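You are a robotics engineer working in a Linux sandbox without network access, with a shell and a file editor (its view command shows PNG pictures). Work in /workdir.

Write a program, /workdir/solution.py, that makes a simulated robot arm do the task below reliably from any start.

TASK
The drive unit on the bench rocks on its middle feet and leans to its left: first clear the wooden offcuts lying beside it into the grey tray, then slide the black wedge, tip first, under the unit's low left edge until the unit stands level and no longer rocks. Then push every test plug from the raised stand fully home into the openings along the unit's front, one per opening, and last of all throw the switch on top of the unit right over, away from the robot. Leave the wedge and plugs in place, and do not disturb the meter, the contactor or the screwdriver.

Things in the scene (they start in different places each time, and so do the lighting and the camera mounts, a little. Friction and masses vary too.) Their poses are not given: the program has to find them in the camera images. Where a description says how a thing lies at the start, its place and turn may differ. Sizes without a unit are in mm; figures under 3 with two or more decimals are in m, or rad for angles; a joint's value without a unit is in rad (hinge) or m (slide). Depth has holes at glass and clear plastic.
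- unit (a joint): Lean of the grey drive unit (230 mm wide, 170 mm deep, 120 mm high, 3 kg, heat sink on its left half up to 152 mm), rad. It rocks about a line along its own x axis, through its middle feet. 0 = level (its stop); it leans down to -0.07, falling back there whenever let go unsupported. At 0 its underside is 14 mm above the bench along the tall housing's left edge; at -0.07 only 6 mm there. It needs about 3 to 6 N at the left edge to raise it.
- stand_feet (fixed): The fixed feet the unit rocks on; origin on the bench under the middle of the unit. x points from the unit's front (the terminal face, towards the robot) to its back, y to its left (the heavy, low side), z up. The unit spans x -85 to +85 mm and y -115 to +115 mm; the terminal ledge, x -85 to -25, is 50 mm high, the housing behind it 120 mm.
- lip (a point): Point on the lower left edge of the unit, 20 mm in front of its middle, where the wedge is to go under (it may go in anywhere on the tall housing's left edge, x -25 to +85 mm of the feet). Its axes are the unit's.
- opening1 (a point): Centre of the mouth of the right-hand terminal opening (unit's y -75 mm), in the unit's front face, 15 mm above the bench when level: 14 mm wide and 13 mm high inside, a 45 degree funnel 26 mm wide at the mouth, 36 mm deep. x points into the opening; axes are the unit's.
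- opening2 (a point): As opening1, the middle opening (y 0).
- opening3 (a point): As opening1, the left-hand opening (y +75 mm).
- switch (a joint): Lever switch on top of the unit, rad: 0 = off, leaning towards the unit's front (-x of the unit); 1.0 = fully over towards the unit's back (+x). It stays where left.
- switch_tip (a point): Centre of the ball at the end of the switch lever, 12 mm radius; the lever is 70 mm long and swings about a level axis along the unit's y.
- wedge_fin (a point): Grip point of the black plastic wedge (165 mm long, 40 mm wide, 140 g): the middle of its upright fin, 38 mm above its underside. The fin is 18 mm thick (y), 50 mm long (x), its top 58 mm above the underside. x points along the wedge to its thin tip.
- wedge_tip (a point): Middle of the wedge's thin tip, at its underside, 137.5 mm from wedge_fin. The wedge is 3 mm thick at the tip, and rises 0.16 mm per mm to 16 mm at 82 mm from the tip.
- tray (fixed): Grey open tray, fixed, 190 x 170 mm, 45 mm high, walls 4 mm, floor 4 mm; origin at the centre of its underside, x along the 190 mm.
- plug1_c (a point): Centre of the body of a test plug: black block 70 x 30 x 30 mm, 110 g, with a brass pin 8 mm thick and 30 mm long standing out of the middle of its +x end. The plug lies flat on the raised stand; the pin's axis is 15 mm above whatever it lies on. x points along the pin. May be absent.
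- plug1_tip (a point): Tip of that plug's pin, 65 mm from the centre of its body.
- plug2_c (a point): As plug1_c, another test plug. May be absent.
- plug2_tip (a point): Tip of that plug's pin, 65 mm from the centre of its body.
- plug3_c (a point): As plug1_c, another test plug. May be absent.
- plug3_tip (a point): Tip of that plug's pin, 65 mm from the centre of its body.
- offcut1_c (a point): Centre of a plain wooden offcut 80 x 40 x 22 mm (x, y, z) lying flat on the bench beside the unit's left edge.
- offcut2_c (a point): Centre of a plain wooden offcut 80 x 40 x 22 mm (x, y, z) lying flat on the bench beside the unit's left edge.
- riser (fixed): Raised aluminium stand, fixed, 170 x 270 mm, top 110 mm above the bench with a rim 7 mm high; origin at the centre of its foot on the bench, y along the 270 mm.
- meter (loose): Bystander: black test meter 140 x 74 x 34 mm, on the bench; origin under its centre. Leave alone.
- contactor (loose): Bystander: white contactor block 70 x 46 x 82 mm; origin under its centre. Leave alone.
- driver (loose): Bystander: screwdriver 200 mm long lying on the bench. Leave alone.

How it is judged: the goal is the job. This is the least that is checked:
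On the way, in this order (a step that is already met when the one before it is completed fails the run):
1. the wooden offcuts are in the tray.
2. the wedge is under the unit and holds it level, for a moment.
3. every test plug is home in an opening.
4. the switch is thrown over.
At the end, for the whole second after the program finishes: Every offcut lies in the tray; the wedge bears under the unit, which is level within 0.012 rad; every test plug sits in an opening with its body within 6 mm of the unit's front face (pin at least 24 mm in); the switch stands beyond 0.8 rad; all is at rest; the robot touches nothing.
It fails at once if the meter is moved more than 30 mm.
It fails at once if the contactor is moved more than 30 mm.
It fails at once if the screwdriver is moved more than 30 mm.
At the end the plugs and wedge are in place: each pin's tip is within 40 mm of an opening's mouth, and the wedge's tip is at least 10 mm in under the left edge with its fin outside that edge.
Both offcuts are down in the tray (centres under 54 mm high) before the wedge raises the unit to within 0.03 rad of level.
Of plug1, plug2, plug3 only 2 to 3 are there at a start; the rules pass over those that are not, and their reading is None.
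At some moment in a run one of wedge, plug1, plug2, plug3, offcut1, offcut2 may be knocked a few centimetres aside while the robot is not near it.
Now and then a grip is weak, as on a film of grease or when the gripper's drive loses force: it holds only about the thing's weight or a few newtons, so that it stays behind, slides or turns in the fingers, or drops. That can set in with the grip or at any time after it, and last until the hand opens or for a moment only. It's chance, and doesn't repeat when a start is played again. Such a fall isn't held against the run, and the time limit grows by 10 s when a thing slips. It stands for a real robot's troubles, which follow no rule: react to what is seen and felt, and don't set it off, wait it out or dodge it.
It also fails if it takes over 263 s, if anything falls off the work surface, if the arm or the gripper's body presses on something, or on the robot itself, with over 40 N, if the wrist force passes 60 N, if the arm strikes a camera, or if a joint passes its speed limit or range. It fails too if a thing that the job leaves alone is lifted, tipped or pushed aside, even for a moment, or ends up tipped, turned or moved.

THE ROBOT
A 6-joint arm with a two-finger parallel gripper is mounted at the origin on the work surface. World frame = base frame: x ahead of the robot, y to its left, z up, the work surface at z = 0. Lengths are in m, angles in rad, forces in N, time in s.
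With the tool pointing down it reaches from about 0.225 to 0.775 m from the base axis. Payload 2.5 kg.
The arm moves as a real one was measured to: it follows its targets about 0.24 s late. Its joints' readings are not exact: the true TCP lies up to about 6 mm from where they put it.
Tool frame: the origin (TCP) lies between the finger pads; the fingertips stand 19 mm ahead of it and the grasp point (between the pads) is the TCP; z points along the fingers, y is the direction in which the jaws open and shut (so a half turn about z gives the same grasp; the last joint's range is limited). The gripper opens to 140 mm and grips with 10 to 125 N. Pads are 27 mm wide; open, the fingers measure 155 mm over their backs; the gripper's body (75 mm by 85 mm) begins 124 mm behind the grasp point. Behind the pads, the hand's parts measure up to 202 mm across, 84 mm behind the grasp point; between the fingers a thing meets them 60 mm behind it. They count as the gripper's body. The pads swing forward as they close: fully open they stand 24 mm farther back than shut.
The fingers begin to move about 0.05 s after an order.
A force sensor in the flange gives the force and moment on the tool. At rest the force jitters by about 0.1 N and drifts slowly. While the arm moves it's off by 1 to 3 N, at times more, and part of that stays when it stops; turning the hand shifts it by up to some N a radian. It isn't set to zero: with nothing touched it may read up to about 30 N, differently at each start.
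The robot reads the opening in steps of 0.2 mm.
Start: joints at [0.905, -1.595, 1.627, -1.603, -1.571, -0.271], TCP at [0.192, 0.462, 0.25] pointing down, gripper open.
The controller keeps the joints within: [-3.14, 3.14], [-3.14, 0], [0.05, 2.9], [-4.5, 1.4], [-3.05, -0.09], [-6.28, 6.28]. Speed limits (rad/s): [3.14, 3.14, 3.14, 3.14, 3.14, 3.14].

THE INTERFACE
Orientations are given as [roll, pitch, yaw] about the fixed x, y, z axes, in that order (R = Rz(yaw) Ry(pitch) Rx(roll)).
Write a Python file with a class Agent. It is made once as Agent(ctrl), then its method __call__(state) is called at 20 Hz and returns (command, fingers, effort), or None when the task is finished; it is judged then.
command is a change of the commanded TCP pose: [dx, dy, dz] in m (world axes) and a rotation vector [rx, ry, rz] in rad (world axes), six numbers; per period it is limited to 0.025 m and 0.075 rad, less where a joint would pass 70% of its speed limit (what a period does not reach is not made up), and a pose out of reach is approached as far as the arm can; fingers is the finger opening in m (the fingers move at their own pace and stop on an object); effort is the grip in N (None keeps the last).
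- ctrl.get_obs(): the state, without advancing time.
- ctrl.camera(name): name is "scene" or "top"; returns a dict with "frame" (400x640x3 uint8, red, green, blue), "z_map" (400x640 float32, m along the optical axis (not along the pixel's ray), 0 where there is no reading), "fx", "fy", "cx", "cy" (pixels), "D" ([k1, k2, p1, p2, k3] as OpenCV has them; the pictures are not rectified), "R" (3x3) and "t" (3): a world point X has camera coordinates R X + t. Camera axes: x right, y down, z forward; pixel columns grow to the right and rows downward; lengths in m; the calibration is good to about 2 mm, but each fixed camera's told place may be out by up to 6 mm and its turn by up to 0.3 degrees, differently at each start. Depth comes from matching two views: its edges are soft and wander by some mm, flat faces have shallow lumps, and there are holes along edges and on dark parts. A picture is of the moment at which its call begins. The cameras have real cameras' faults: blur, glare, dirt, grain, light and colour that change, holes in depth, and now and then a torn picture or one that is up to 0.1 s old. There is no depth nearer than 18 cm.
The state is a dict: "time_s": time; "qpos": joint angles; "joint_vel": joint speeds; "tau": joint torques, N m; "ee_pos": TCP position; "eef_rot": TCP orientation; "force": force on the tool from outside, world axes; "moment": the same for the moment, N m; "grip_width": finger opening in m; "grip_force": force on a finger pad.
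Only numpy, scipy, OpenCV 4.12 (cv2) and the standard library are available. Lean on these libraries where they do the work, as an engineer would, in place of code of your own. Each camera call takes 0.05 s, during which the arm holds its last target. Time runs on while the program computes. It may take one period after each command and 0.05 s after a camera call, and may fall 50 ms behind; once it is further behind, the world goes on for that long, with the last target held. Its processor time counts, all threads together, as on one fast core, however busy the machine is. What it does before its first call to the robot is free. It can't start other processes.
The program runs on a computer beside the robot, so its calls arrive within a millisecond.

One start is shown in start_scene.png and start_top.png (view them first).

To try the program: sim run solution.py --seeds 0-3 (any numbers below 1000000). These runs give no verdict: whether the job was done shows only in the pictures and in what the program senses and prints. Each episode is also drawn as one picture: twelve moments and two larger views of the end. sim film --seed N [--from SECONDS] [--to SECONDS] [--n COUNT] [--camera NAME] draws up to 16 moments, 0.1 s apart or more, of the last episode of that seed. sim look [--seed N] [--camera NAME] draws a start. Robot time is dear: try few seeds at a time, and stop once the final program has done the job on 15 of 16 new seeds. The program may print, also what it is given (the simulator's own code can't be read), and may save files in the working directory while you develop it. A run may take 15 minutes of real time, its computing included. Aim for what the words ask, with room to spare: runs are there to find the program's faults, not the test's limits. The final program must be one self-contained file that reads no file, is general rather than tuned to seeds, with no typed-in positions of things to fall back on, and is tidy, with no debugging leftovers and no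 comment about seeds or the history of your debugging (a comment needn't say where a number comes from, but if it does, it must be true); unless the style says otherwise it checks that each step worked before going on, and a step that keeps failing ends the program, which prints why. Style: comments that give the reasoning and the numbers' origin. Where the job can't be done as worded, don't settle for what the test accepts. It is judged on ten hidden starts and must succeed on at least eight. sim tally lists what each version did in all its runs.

View /workdir/start_scene.png

View /workdir/start_top.png

```bash
cd /workdir; ls -la; sim --help; nproc; python3 -c "import numpy, scipy, cv2; print(numpy.__version__, scipy.__version__, cv2.__version__)"; python3 -c "import matplotlib"
```

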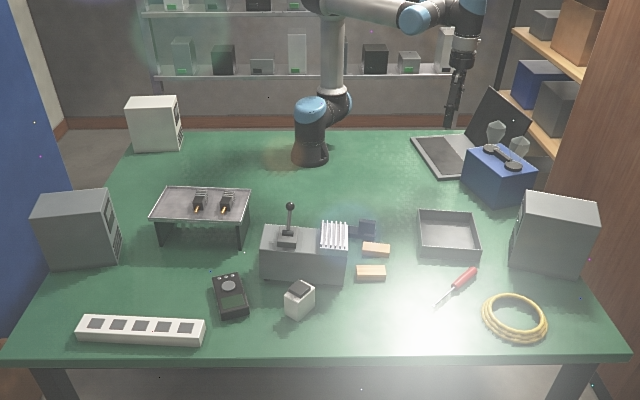

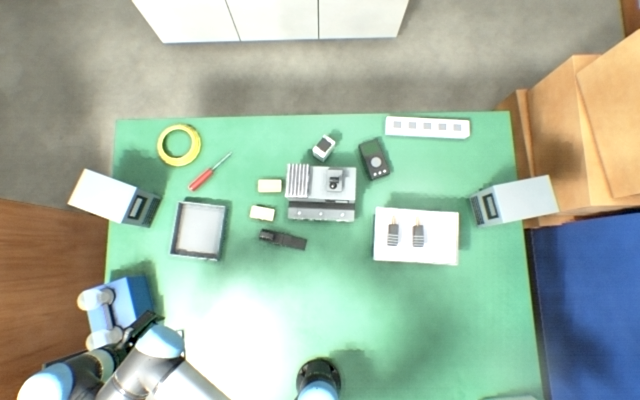

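```text
total 604
drwxr-xr-x  3 agent agent   4096 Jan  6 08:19 .
drwxr-xr-x 23 root  root    4096 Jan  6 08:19 ..
drwxr-xr-x  2 agent agent   4096 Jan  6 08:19 pics
-rw-r--r--  1 agent agent 308612 Jan  1  1970 start_scene.png
-rw-r--r--  1 agent agent 291219 Jan  1  1970 start_top.png
usage: sim [-h] {run,look,film,tally} ...

positional arguments:
  {run,look,film,tally}

options:
  -h, --help            show this help message and exit
4
2.3.5 1.16.1 4.12.0
Traceback (most recent call last):
  File "<string>", line 1, in <module>
    import matplotlib
ModuleNotFoundError: No module named 'matplotlib'
```

```bash
cd /workdir; sim run --help; sim look --help; sim film --help; sim tally --help; ls pics
cat > cap.py <<'E'
import numpy as np, pickle, time, os
class Agent:
    def __init__(s, ctrl):
        s.c=ctrl
    def __call__(s, st):
        print(st)
        d={n:[s.c.camera(n) for i in range(6)] for n in ('top','scene')}
        d['st']=st
        os.makedirs('data',exist_ok=True)
        pickle.dump(d,open('data/cap_%d.pkl'%int(time.time()*1000),'wb'))
        for n in('top','scene'):
            print({k:v for k,v in d[n][0].items() if k not in('frame','z_map')})
        return None
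E
sim run cap.py --seeds 0-1; ls data pics
```

```text
usage: sim run [-h] [--seeds SEEDS] [--film] program

positional arguments:
  program

options:
  -h, --help     show this help message and exit
  --seeds SEEDS
  --film
usage: sim look [-h] [--seed SEED] [--camera CAMERA]

options:
  -h, --help       show this help message and exit
  --seed SEED
  --camera CAMERA
usage: sim film [-h] [--seed SEED] [--from START] [--to STOP] [--n N]
                [--camera CAMERA]

options:
  -h, --help       show this help message and exit
  --seed SEED
  --from START
  --to STOP
  --n N
  --camera CAMERA
usage: sim tally [-h] [program]

positional arguments:
  program

options:
  -h, --help  show this help message and exit
seed 0: ran (1.9 s)
  peaks (forces smoothed over 0.04 s; joint_speed as a share of its limit): {'wrist_N': 0.02, 'joint_speed': 0.0}
  printed:
    {'time_s': 0.0, 'qpos': array([ 0.904704, -1.5945  ,  1.6272  , -1.6035  , -1.5708  , -0.271308]), 'joint_vel': array([ 4.99835404e-04, -5.72046237e-04, -1.66817424e-03, -1.50216607e-04,
           -1.40744460e-03,  3.01142219e-05]), 'tau': array([ 3.41703688e-03, -2.27630437e+01, -2.36914035e+01, -2.62690723e+00,
            6.25922219e-03,  1.48714136e-03]), 'ee_pos': array([0.19230717, 0.46154778, 0.25019886]), 'eef_rot': array([ 3.14158813e+00, -2.55445470e-06,  1.17601200e+00]), 'force': array([ 2.94527907,  4.81158119, -8.00522422]), 'moment': array([ 0.11600493, -0.16273723, -0.05456771]), 'grip_force': 0.0, 'grip_width': 0.140008}
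    {'fx': 355.35555555555555, 'fy': 355.35555555555555, 'cx': 319.5, 'cy': 199.5, 'D': array([-0.05,  0.06,  0.  ,  0.  ,  0.  ]), 'R': array([[-0.00730839, -0.99997171,  0.00178209],
           [-0.98624055,  0.00691367, -0.16517196],
           [ 0.16515496, -0.00296471, -0.98626317]]), 't': array([-0.01767035,  0.63254567,  1.17913095])}
    {'fx': 471.7, 'fy': 471.7, 'cx': 305.7, 'cy': 223.39999999999998, 'D': array([-0.0166,  0.    ,  0.    ,  0.    ,  0.    ]), 'R': array([[-0.00622011,  0.99995971,  0.00647202],
           [ 0.59882122,  0.0089081 , -0.80083319],
           [-0.80085858, -0.00110569, -0.5988525 ]]), 't': array([ 0.00791894, -0.25209438,  1.86520848])}
seed 1: ran (1.9 s)
  peaks (forces smoothed over 0.04 s; joint_speed as a share of its limit): {'wrist_N': 0.02, 'joint_speed': 0.0}
  printed:
    {'time_s': 0.0, 'qpos': array([ 0.904704, -1.5945  ,  1.6272  , -1.6035  , -1.5708  , -0.271296]), 'joint_vel': array([-3.72780030e-04,  4.30867851e-05, -1.48206041e-03,  3.22445881e-04,
            1.02077177e-03,  1.13115451e-03]), 'tau': array([ 4.25046691e-03, -2.27680834e+01, -2.36895013e+01, -2.62633647e+00,
            1.05061961e-02,  3.52881700e-03]), 'ee_pos': array([0.19230717, 0.46154778, 0.25019886]), 'eef_rot': array([ 3.14158813e+00, -2.55450898e-06,  1.17600000e+00]), 'force': array([ 0.48189892, -5.19252096, -2.08059232]), 'moment': array([-0.0484769 ,  0.02328321, -0.05970716]), 'grip_force': 0.0, 'grip_width': 0.140008}
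    {'fx': 355.35555555555555, 'fy': 355.35555555555555, 'cx': 319.5, 'cy': 199.5, 'D': array([-0.05,  0.06,  0.  ,  0.  ,  0.  ]), 'R': array([[-1.98895390e-02, -9.99793122e-01, -4.25676055e-03],
           [-9.84610579e-01,  2.03265297e-02, -1.73576611e-01],
           [ 1.73627227e-01,  7.38892695e-04, -9.84811170e-01]]), 't': array([0.00569567, 0.62895155, 1.19749617])}
    {'fx': 471.7, 'fy': 471.7, 'cx': 305.7, 'cy': 223.39999999999998, 'D': array([-0.0166,  0.    ,  0.    ,  0.    ,  0.    ]), 'R': array([[ 0.02074558,  0.99975074,  0.00825074],
           [ 0.58339883, -0.00540331, -0.81216785],
           [-0.81192082,  0.02166236, -0.58336551]]), 't': array([-0.01639488, -0.24931989,  1.84965979])}
2 run
data:
cap_1799223620960.pkl
cap_1799223621094.pkl

pics:
```

```bash
cd /workdir; sim run cap.py --seeds 2-9 | grep -E "^seed"; ls data; sim look --seed 0; sim look --seed 0 --camera foo; ls pics
cat > v.py <<'E'
import pickle,glob,numpy as np,cv2
fs=sorted(glob.glob('data/cap_*.pkl'))
T=[];S=[]
for f in fs:
    d=pickle.load(open(f,'rb'))
    T.append(d['top'][0]['frame'][90:330,120:520,::-1]);S.append(d['scene'][0]['frame'][120:360,120:520,::-1])
for n,L in(('T',T),('S',S)):
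    L=L+[L[0]*0]*2
    cv2.imwrite(f'pics/all{n}.png',cv2.resize(np.vstack([np.hstack(L[i*3:i*3+3]) for i in range(4)]),None,fx=1.5,fy=1.5,interpolation=cv2.INTER_CUBIC))
E
python3 v.py
```

View /workdir/pics/allT.png

View /workdir/pics/allS.png

```text
seed 2: ran (1.9 s)
seed 3: ran (1.9 s)
seed 4: ran (1.9 s)
seed 5: ran (1.9 s)
seed 6: ran (1.9 s)
seed 7: ran (1.9 s)
seed 8: ran (1.9 s)
seed 9: ran (1.9 s)
cap_1799223620960.pkl
cap_1799223621094.pkl
cap_1799223640301.pkl
cap_1799223640304.pkl
cap_1799223640318.pkl
cap_1799223640355.pkl
cap_1799223646745.pkl
cap_1799223647142.pkl
cap_1799223647217.pkl
cap_1799223647446.pkl
picture: /workdir/pics/look_1.png
look_1.png
refused: cameras: scene, top
```

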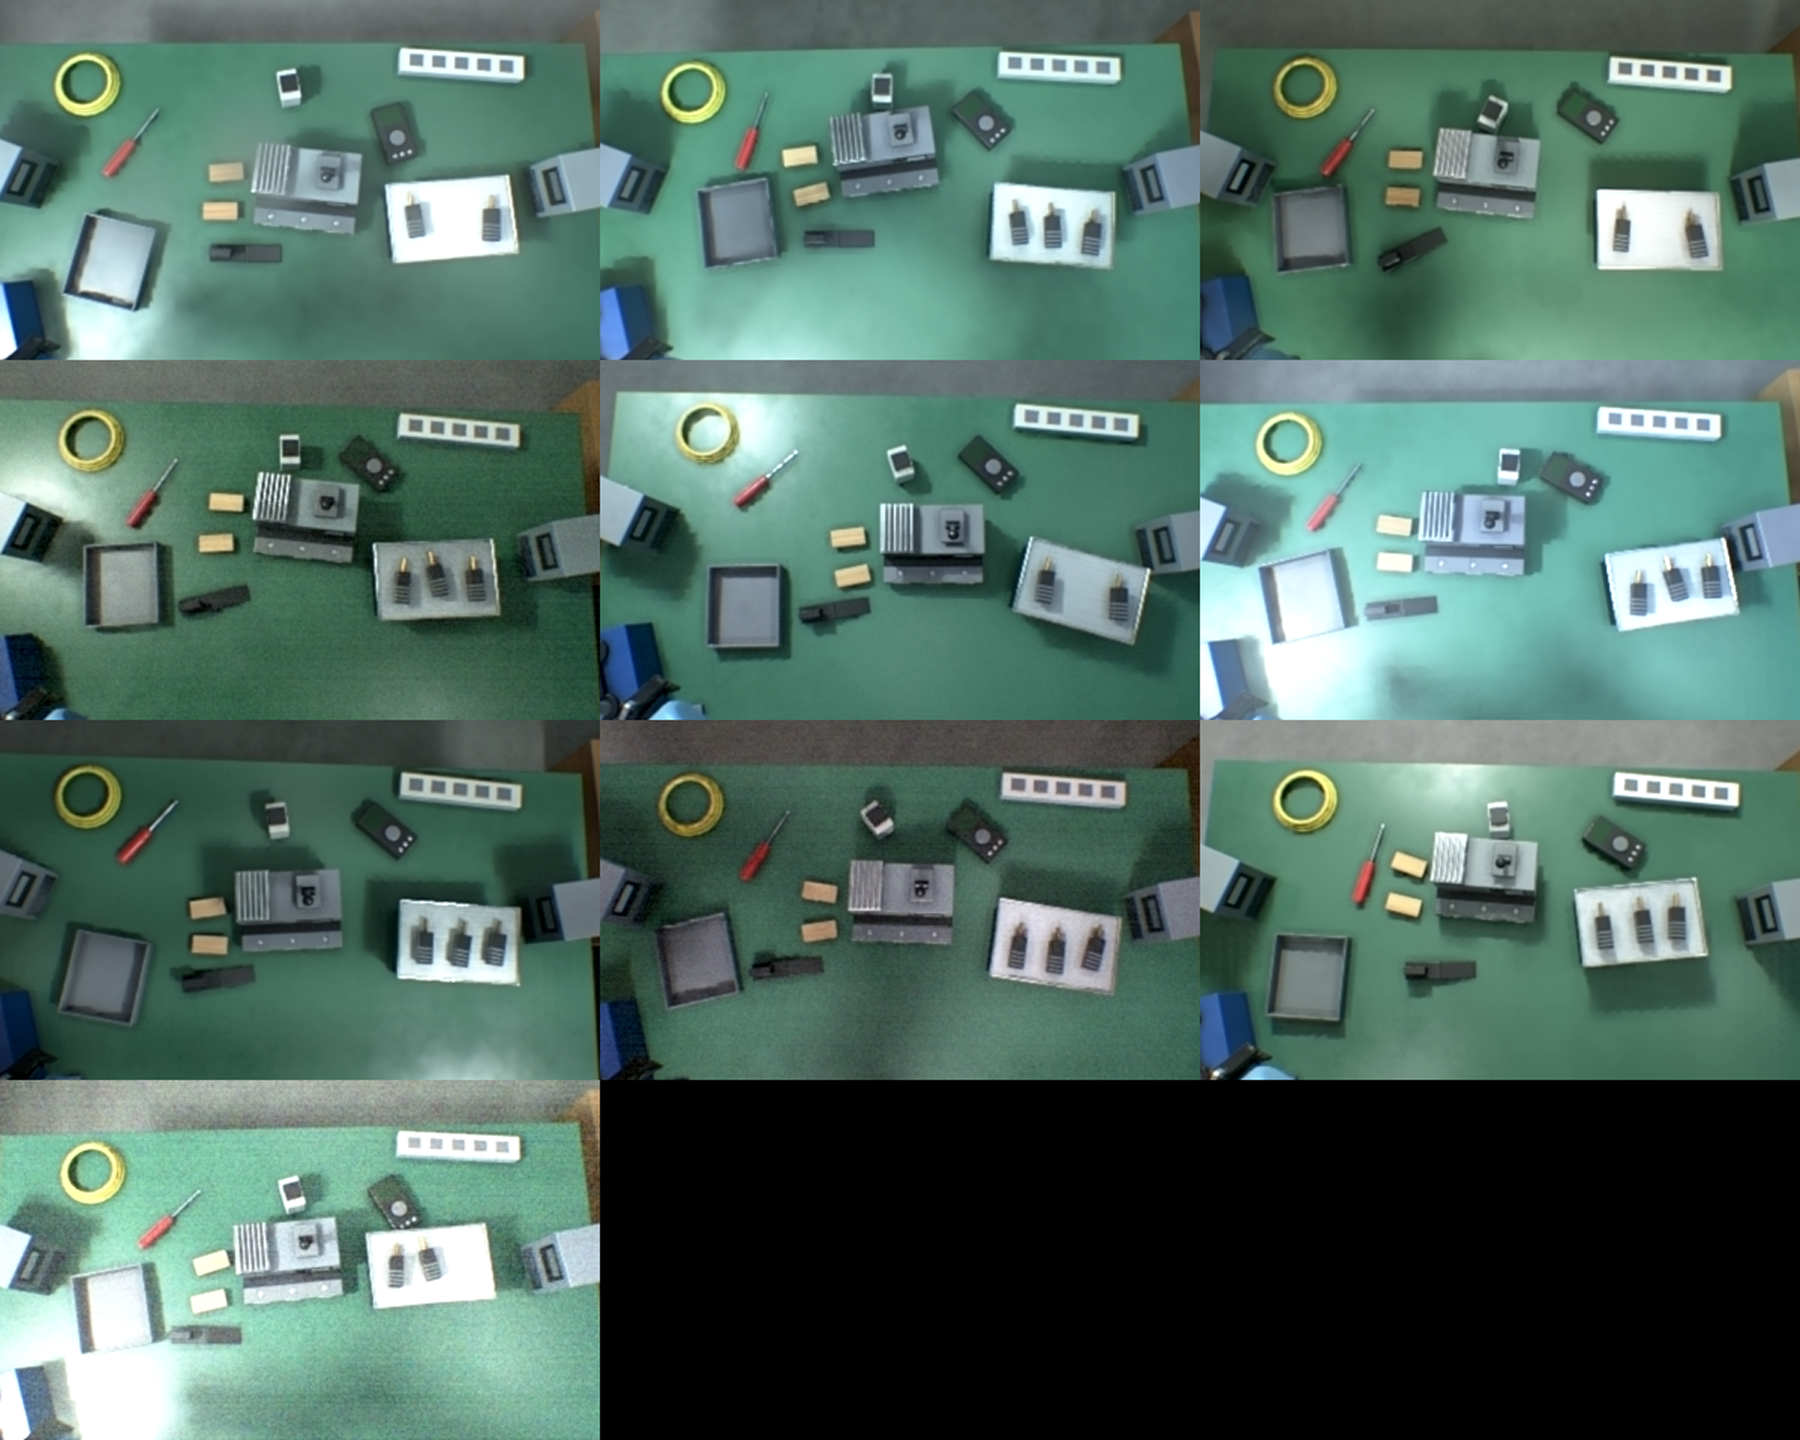

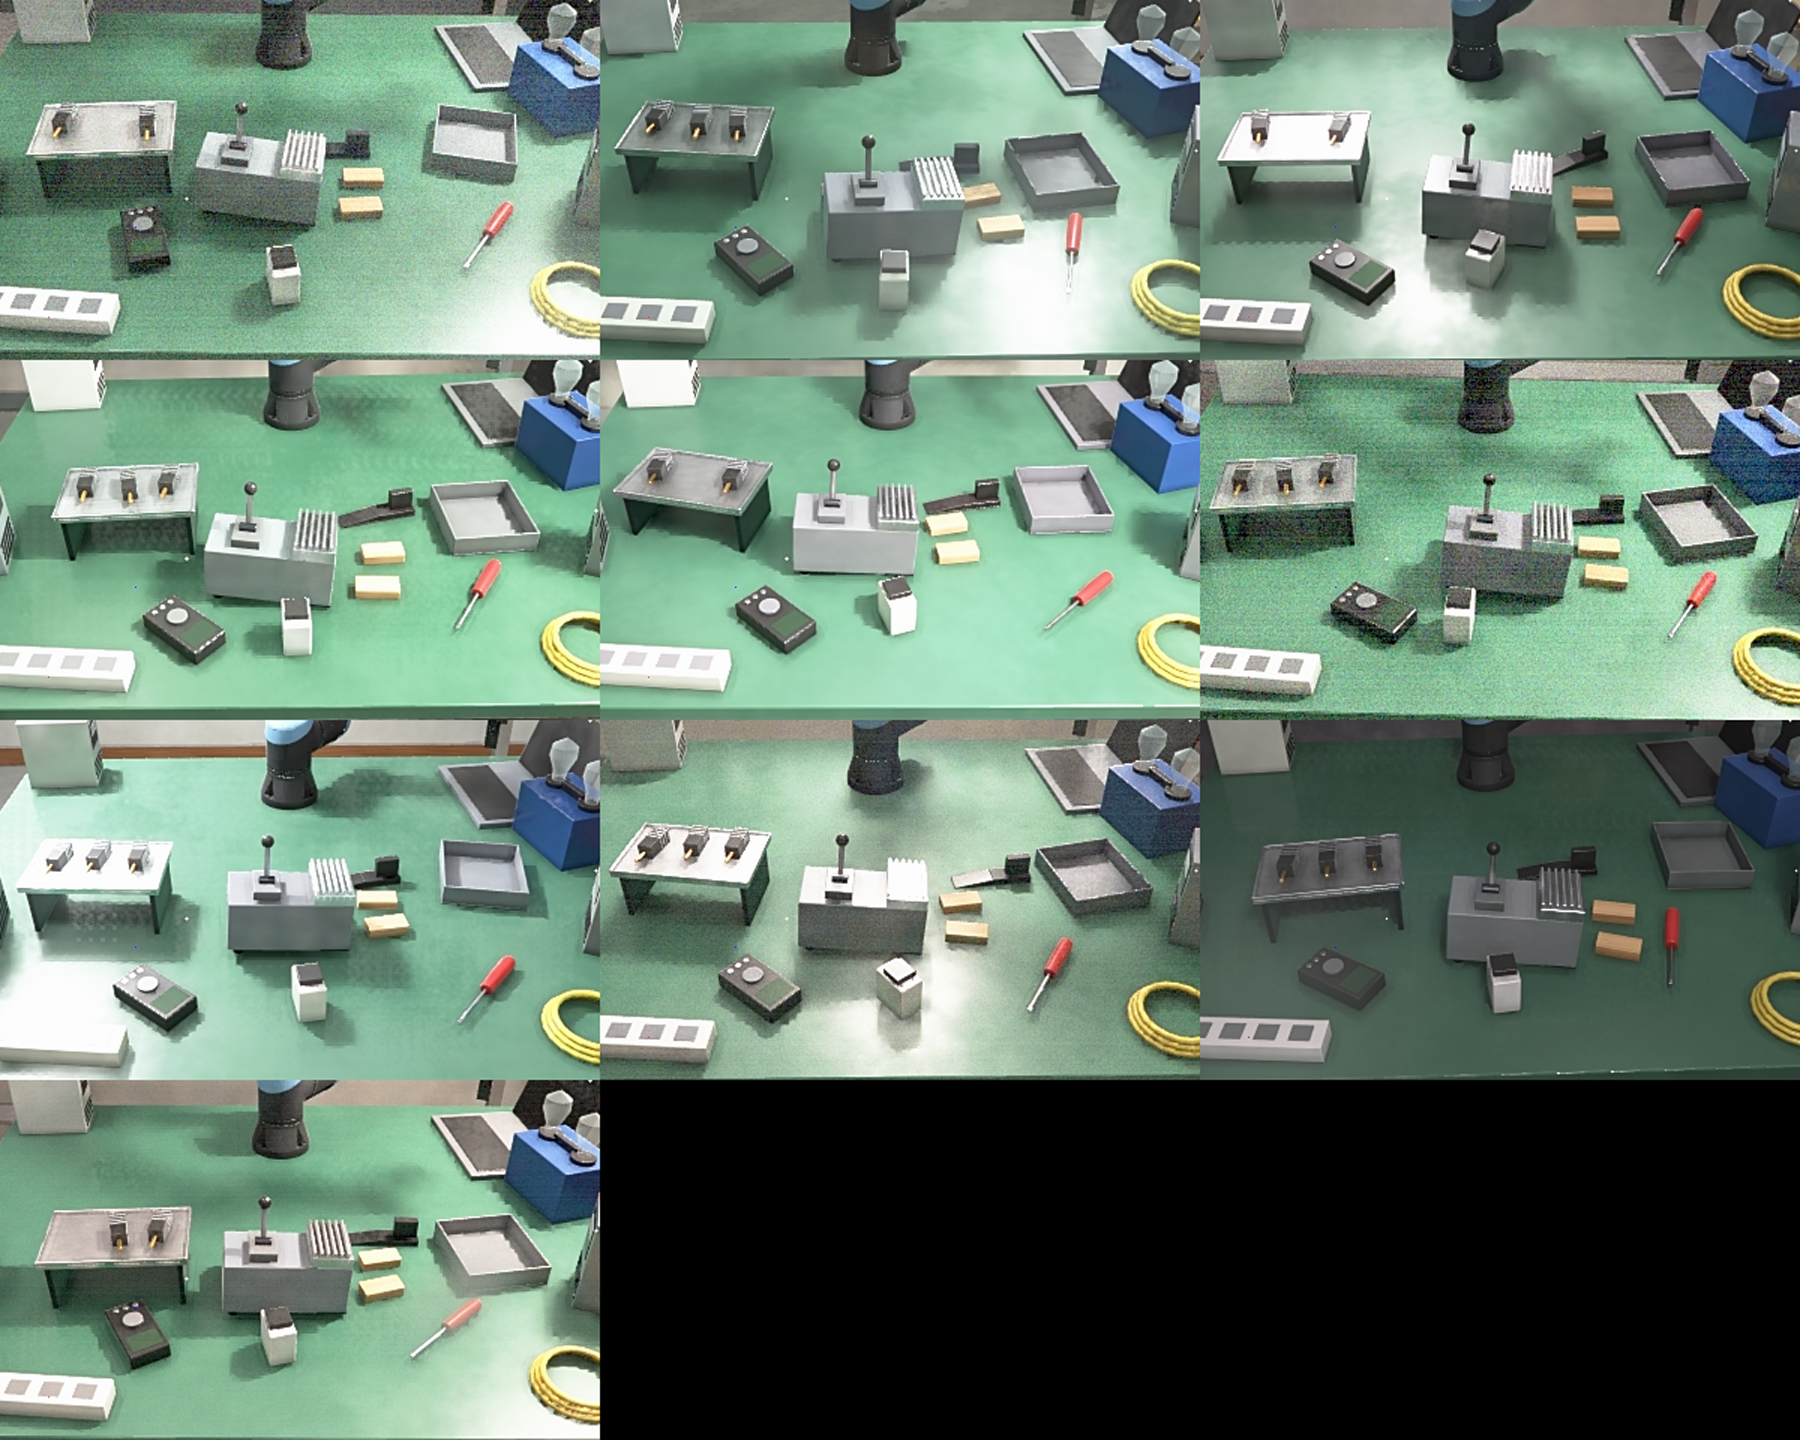

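```bash
cd /workdir; cat > v2.py <<'E'
import pickle,glob,numpy as np,cv2,sys,warnings
warnings.simplefilter('ignore')
fs=sorted(glob.glob('data/cap_*.pkl'))
def cloud(c,z):
    K=np.array([[c['fx'],0,c['cx']],[0,c['fy'],c['cy']],[0,0,1]])
    u,v=np.meshgrid(np.arange(640.),np.arange(400.))
    n=cv2.undistortPoints(np.stack([u,v],-1).reshape(-1,1,2),K,c['D']).reshape(400,640,2)
    P=np.dstack([n*z[...,None],z])
    return (P-c['t'])@c['R']
if __name__=='__main__':
  rows=[]
  for i in (0,5,7):
    d=pickle.load(open(fs[i],'rb'))
    row=[]
    for cam,sl in(('top',np.s_[130:290,150:490]),('scene',np.s_[160:320,140:480])):
        Z=np.array([c['z_map'] for c in d[cam]]);Z[Z==0]=np.nan
        print(cam,np.nanmedian(np.nanstd(Z,0)[sl]))
        for z in (Z[0],np.nanmedian(Z,0)):
            h=cloud(d[cam][0],z)[...,2][sl]
            im=cv2.applyColorMap(np.uint8(np.clip((np.nan_to_num(h)+.02)/.19,0,1)*255),cv2.COLORMAP_TURBO);im[np.isnan(h)]=0
            row.append(im)
    rows.append(np.hstack(row[:2]));rows.append(np.hstack(row[2:]))
  cv2.imwrite('pics/d.png',cv2.resize(np.vstack(rows),None,fx=2,fy=2,interpolation=0))
  d=pickle.load(open(fs[1],'rb'))
  a=np.mean([c['frame'] for c in d['top']],0)[130:290,200:480,::-1]
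  b=np.mean([c['frame'] for c in d['scene']],0)[160:320,140:420,::-1]
  cv2.imwrite('pics/z.png',cv2.resize(np.vstack([a,b]).astype('u1'),None,fx=5,fy=5,interpolation=cv2.INTER_CUBIC))
E
python3 v2.py
```

View /workdir/pics/d.png

View /workdir/pics/z.png

```text
top 0.0023565507
scene 0.0031673266
top 0.0024170876
scene 0.0031581204
top 0.0023772153
scene 0.0031711762
```

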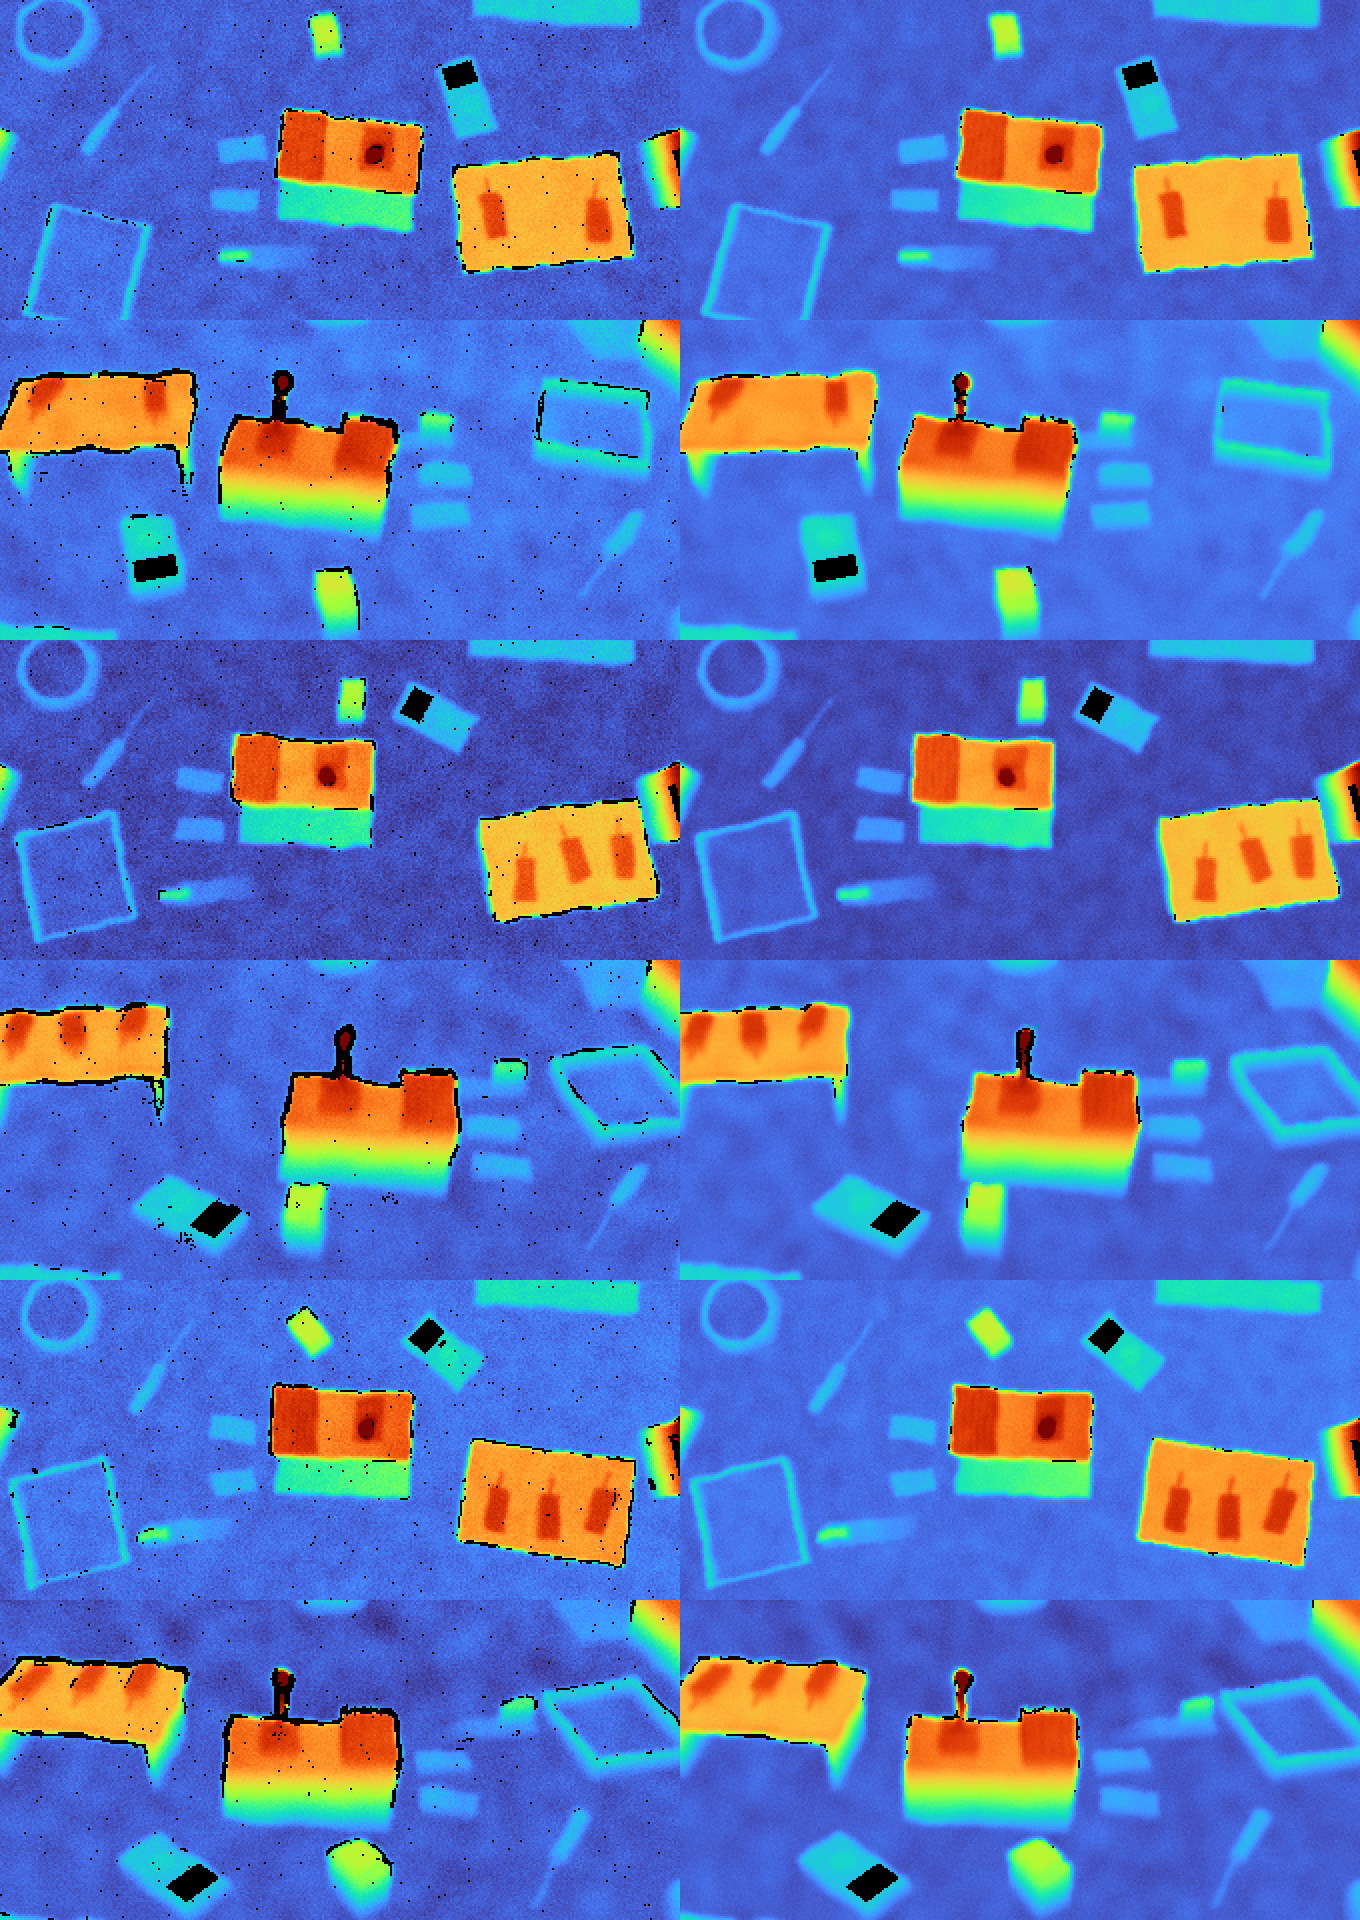

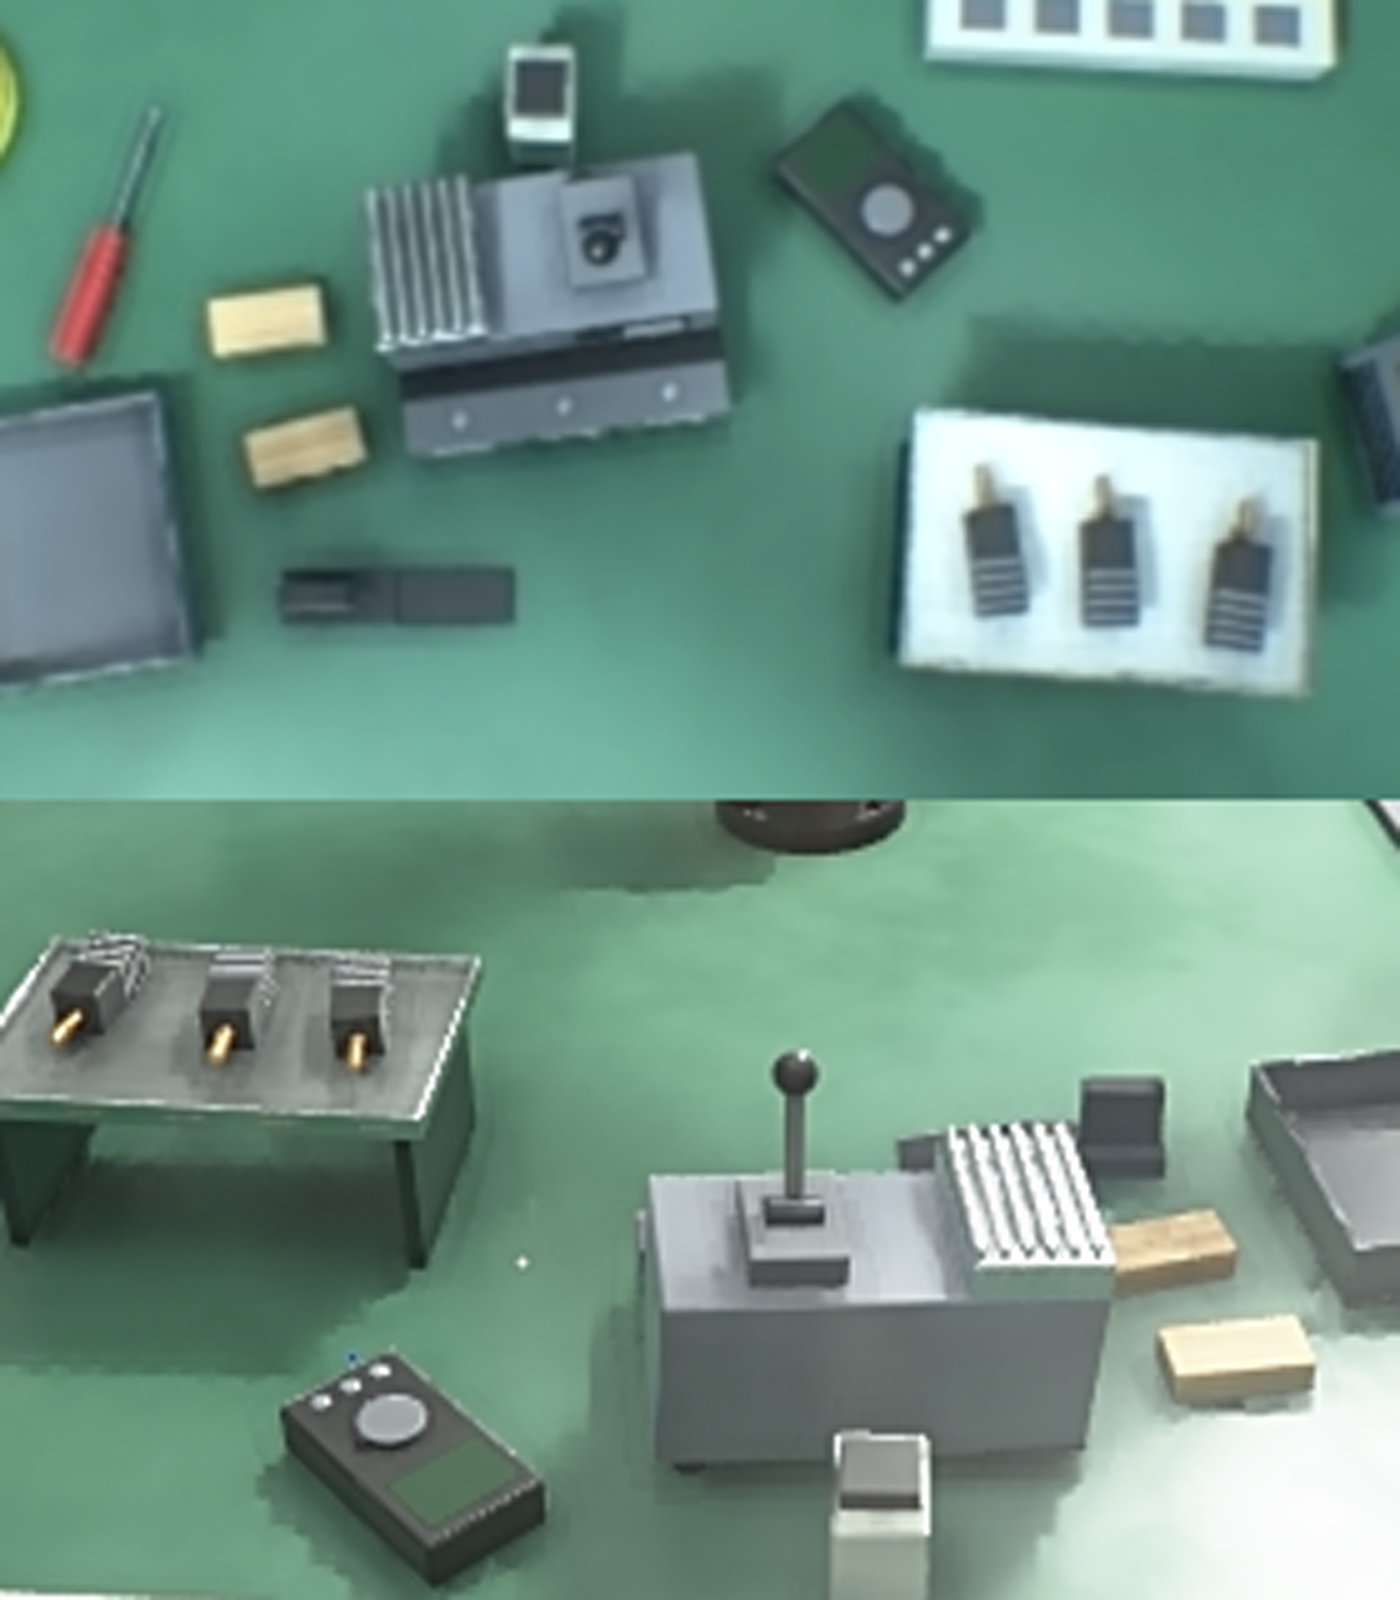

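```bash
cd /workdir; cat > exp1.py <<'E'
import numpy as np, pickle, time
from scipy.spatial.transform import Rotation as Ro
class Agent:
    def __init__(s, ctrl):
        s.c=ctrl; s.g=s.run(); s.log=[]; s.w=.14; s.pics={}
    def __call__(s, st):
        s.st=st
        if not s.log: s.p=st['ee_pos'].copy(); s.R=Ro.from_euler('xyz',st['eef_rot'])
        s.log.append(np.r_[st['time_s'],s.p,st['ee_pos'],st['force'],st['grip_width'],st['grip_force'],st['moment'],st['eef_rot']])
        try: p,R=next(s.g)
        except StopIteration:
            pickle.dump((np.array(s.log),s.pics),open('data/exp1.pkl','wb')); return None
        d=np.r_[p-s.p,(R*s.R.inv()).as_rotvec()]; s.p=p.copy(); s.R=R
        return d,s.w,40
    def mv(s,p,yaw,T):
        p0=s.p.copy();R0=s.R;rv=(Ro.from_euler('xyz',[np.pi,0,yaw])*R0.inv()).as_rotvec();n=int(T*20)
        for i in range(1,n+1):
            a=i/n;a=a*a*(3-2*a)
            yield p0+a*(np.array(p)-p0),Ro.from_rotvec(a*rv)*R0
    def wait(s,T):
        for i in range(int(T*20)): yield s.p,s.R
    def snap(s,n): s.pics[n]={k:[s.c.camera(k) for i in range(5)] for k in('top','scene')}
    def run(s):
        yield from s.mv([.27,0,.25],0,2); yield from s.wait(1); s.snap('look')
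        yield from s.mv([.78,0,.36],0,2)
        for w in(.14,.07,.03,0):
            s.w=w; yield from s.wait(1.2); s.snap(w)
        yield from s.mv([.33,0,.3],0,2)
        yield from s.mv([.33,0,.035],0,1.2); yield from s.wait(1)
        yield s.p+[0,0,-.004],s.R
        yield from s.wait(1)
        f0=s.st['force'].copy()
        while (s.st['force']-f0)[2]<3 and s.p[2]>0: yield s.p+[0,0,-.0002],s.R
        yield from s.wait(1)
        yield from s.mv([.33,0,.1],0,1)
E
sim run exp1.py --seeds 1
cat > a1.py <<'E'
import pickle,numpy as np,cv2
np.set_printoptions(precision=4,suppress=True,linewidth=200)
L,P=pickle.load(open('data/exp1.pkl','rb'))
for r in L[::1]:
    if r[0]<3.2 and int(round(r[0]*20))%4==0 or r[0]>L[-1,0]-7.5 and int(round(r[0]*20))%2==0 or 6.5<r[0]<8: print(r[:12])
im=np.hstack([np.mean([c['frame'] for c in P[w]['scene']],0)[0:180,240:390,::-1] for w in(.14,.07,.03,0)]).astype('u1')
im=cv2.resize(im,None,fx=3,fy=3,interpolation=2)
b=np.hstack([P['look'][k][0]['frame'][...,::-1] for k in('top','scene')])
cv2.imwrite('pics/h.png',np.vstack([im,cv2.resize(b,(1800,562))]))
E
python3 a1.py
```

View /workdir/pics/h.png

```text
seed 1: stopped at 16.92 s: the force at the wrist passed 60 N (16.92 s)
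  peaks (forces smoothed over 0.04 s; joint_speed as a share of its limit): {'wrist_N': 60.86, 'joint_speed': 0.66}
seed 1 drawn, picture: /workdir/pics/film_11_1.png
1 run
Traceback (most recent call last):
  File "/workdir/a1.py", line 3, in <module>
    L,P=pickle.load(open('data/exp1.pkl','rb'))
                    ~~~~^^^^^^^^^^^^^^^^^^^^^^
FileNotFoundError: [Errno 2] No such file or directory: 'data/exp1.pkl'
```

```text
The path /workdir/pics/h.png does not exist. Please provide a valid path.
```

View /workdir/pics/film_11_1.png

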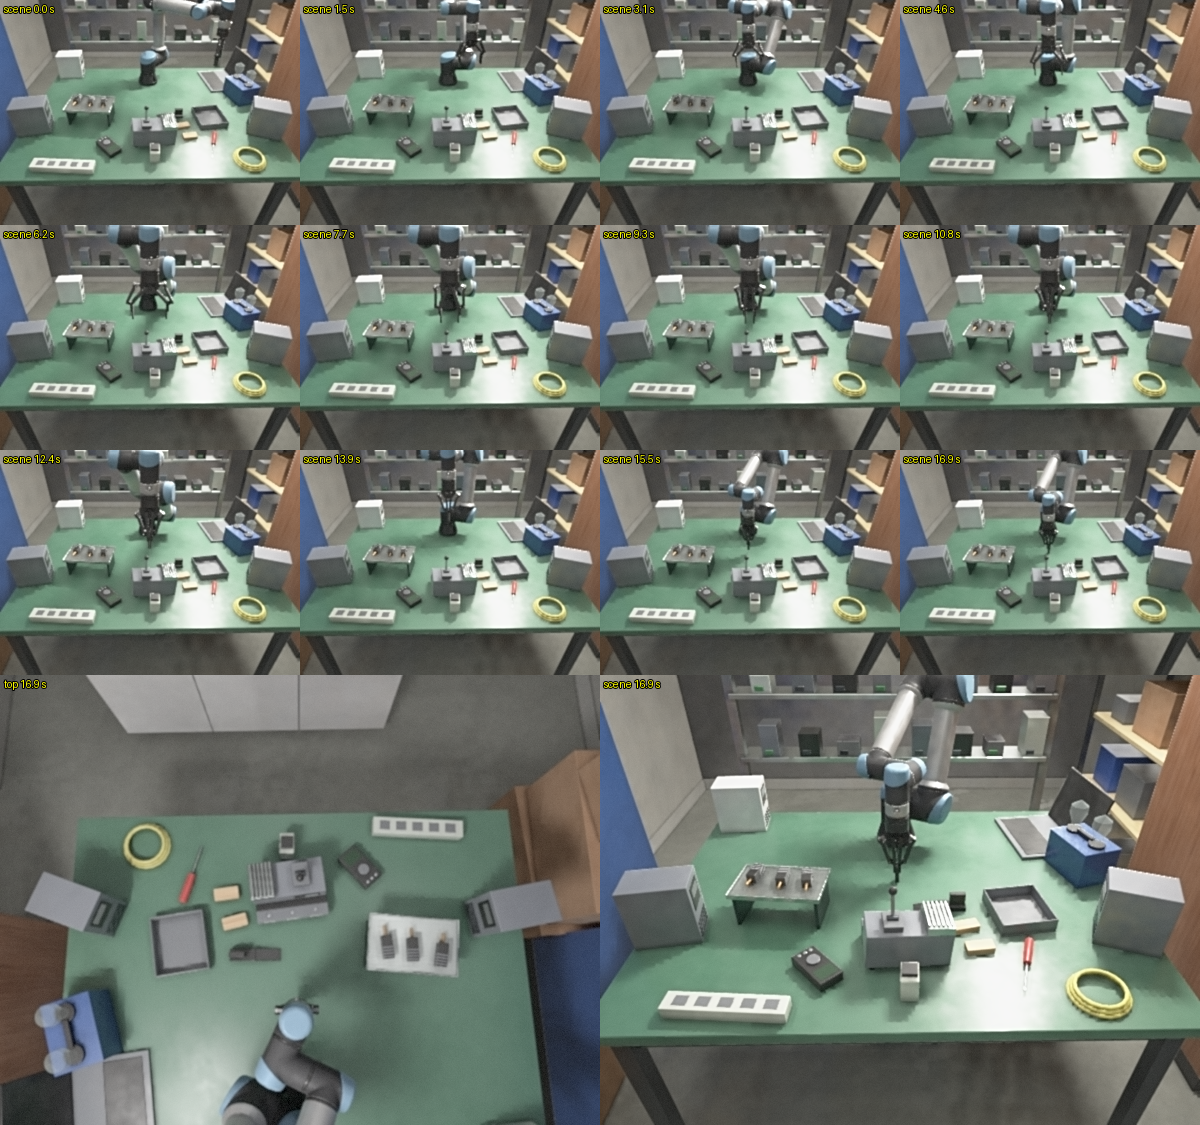

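```bash
cd /workdir; python3 - <<'E'
s=open('exp1.py').read()
s=s.replace("[.78,0,.36],0,2)","[.68,0,.3],0,2.2)")
s=s.replace("yield from s.mv([.33,0,.3],0,2)","yield from s.mv([.33,0,.3],0,2); yield from s.wait(1); print(s.p-s.st['ee_pos']); s.p=s.st['ee_pos'].copy()")
s=s.replace(".33,0,.035],0,1.2)",".33,0,.035],0,1.6)")
s=s.replace("        try: p,R","        if len(s.log)>300: pickle.dump(np.array(s.log),open('data/log.pkl','wb'))\n        try: p,R")
s=s.replace("[0,0,-.0002]","[0,0,-.00015]")
open('exp1.py','w').write(s)
E
sim run exp1.py --seeds 1; python3 a1.py
```

View /workdir/pics/h.png

```text
seed 1: stopped at 24.75 s: the program stopped with an error, or used up its computing time (24.75 s)
  peaks (forces smoothed over 0.04 s; joint_speed as a share of its limit): {'wrist_N': 36.77, 'joint_speed': 0.4}
  printed:
    Traceback (most recent call last):
      File "/workdir/exp1.py", line 11, in __call__
        try: p,R=next(s.g)
                 ~~~~^^^^^
    StopIteration
    
    During handling of the above exception, another exception occurred:
    
    Traceback (most recent call last):
      File "/workdir/exp1.py", line 13, in __call__
        pickle.dump((np.array(s.log),s.pics),open('data/exp1.pkl','wb')); return None
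        ~~~~~~~~~~~^^^^^^^^^^^^^^^^^^^^^^^^^^^^^^^^^^^^^^^^^^^^^^^^^^^^^
    OSError: [Errno 27] File too large
    [-4.99400839e-06 -1.47335307e-07  2.55405266e-07]
seed 1 drawn, picture: /workdir/pics/film_12_1.png
1 run
Traceback (most recent call last):
  File "/workdir/a1.py", line 3, in <module>
    L,P=pickle.load(open('data/exp1.pkl','rb'))
        ~~~~~~~~~~~^^^^^^^^^^^^^^^^^^^^^^^^^^^^
_pickle.UnpicklingError: pickle data was truncated
```

```text
The path /workdir/pics/h.png does not exist. Please provide a valid path.
```

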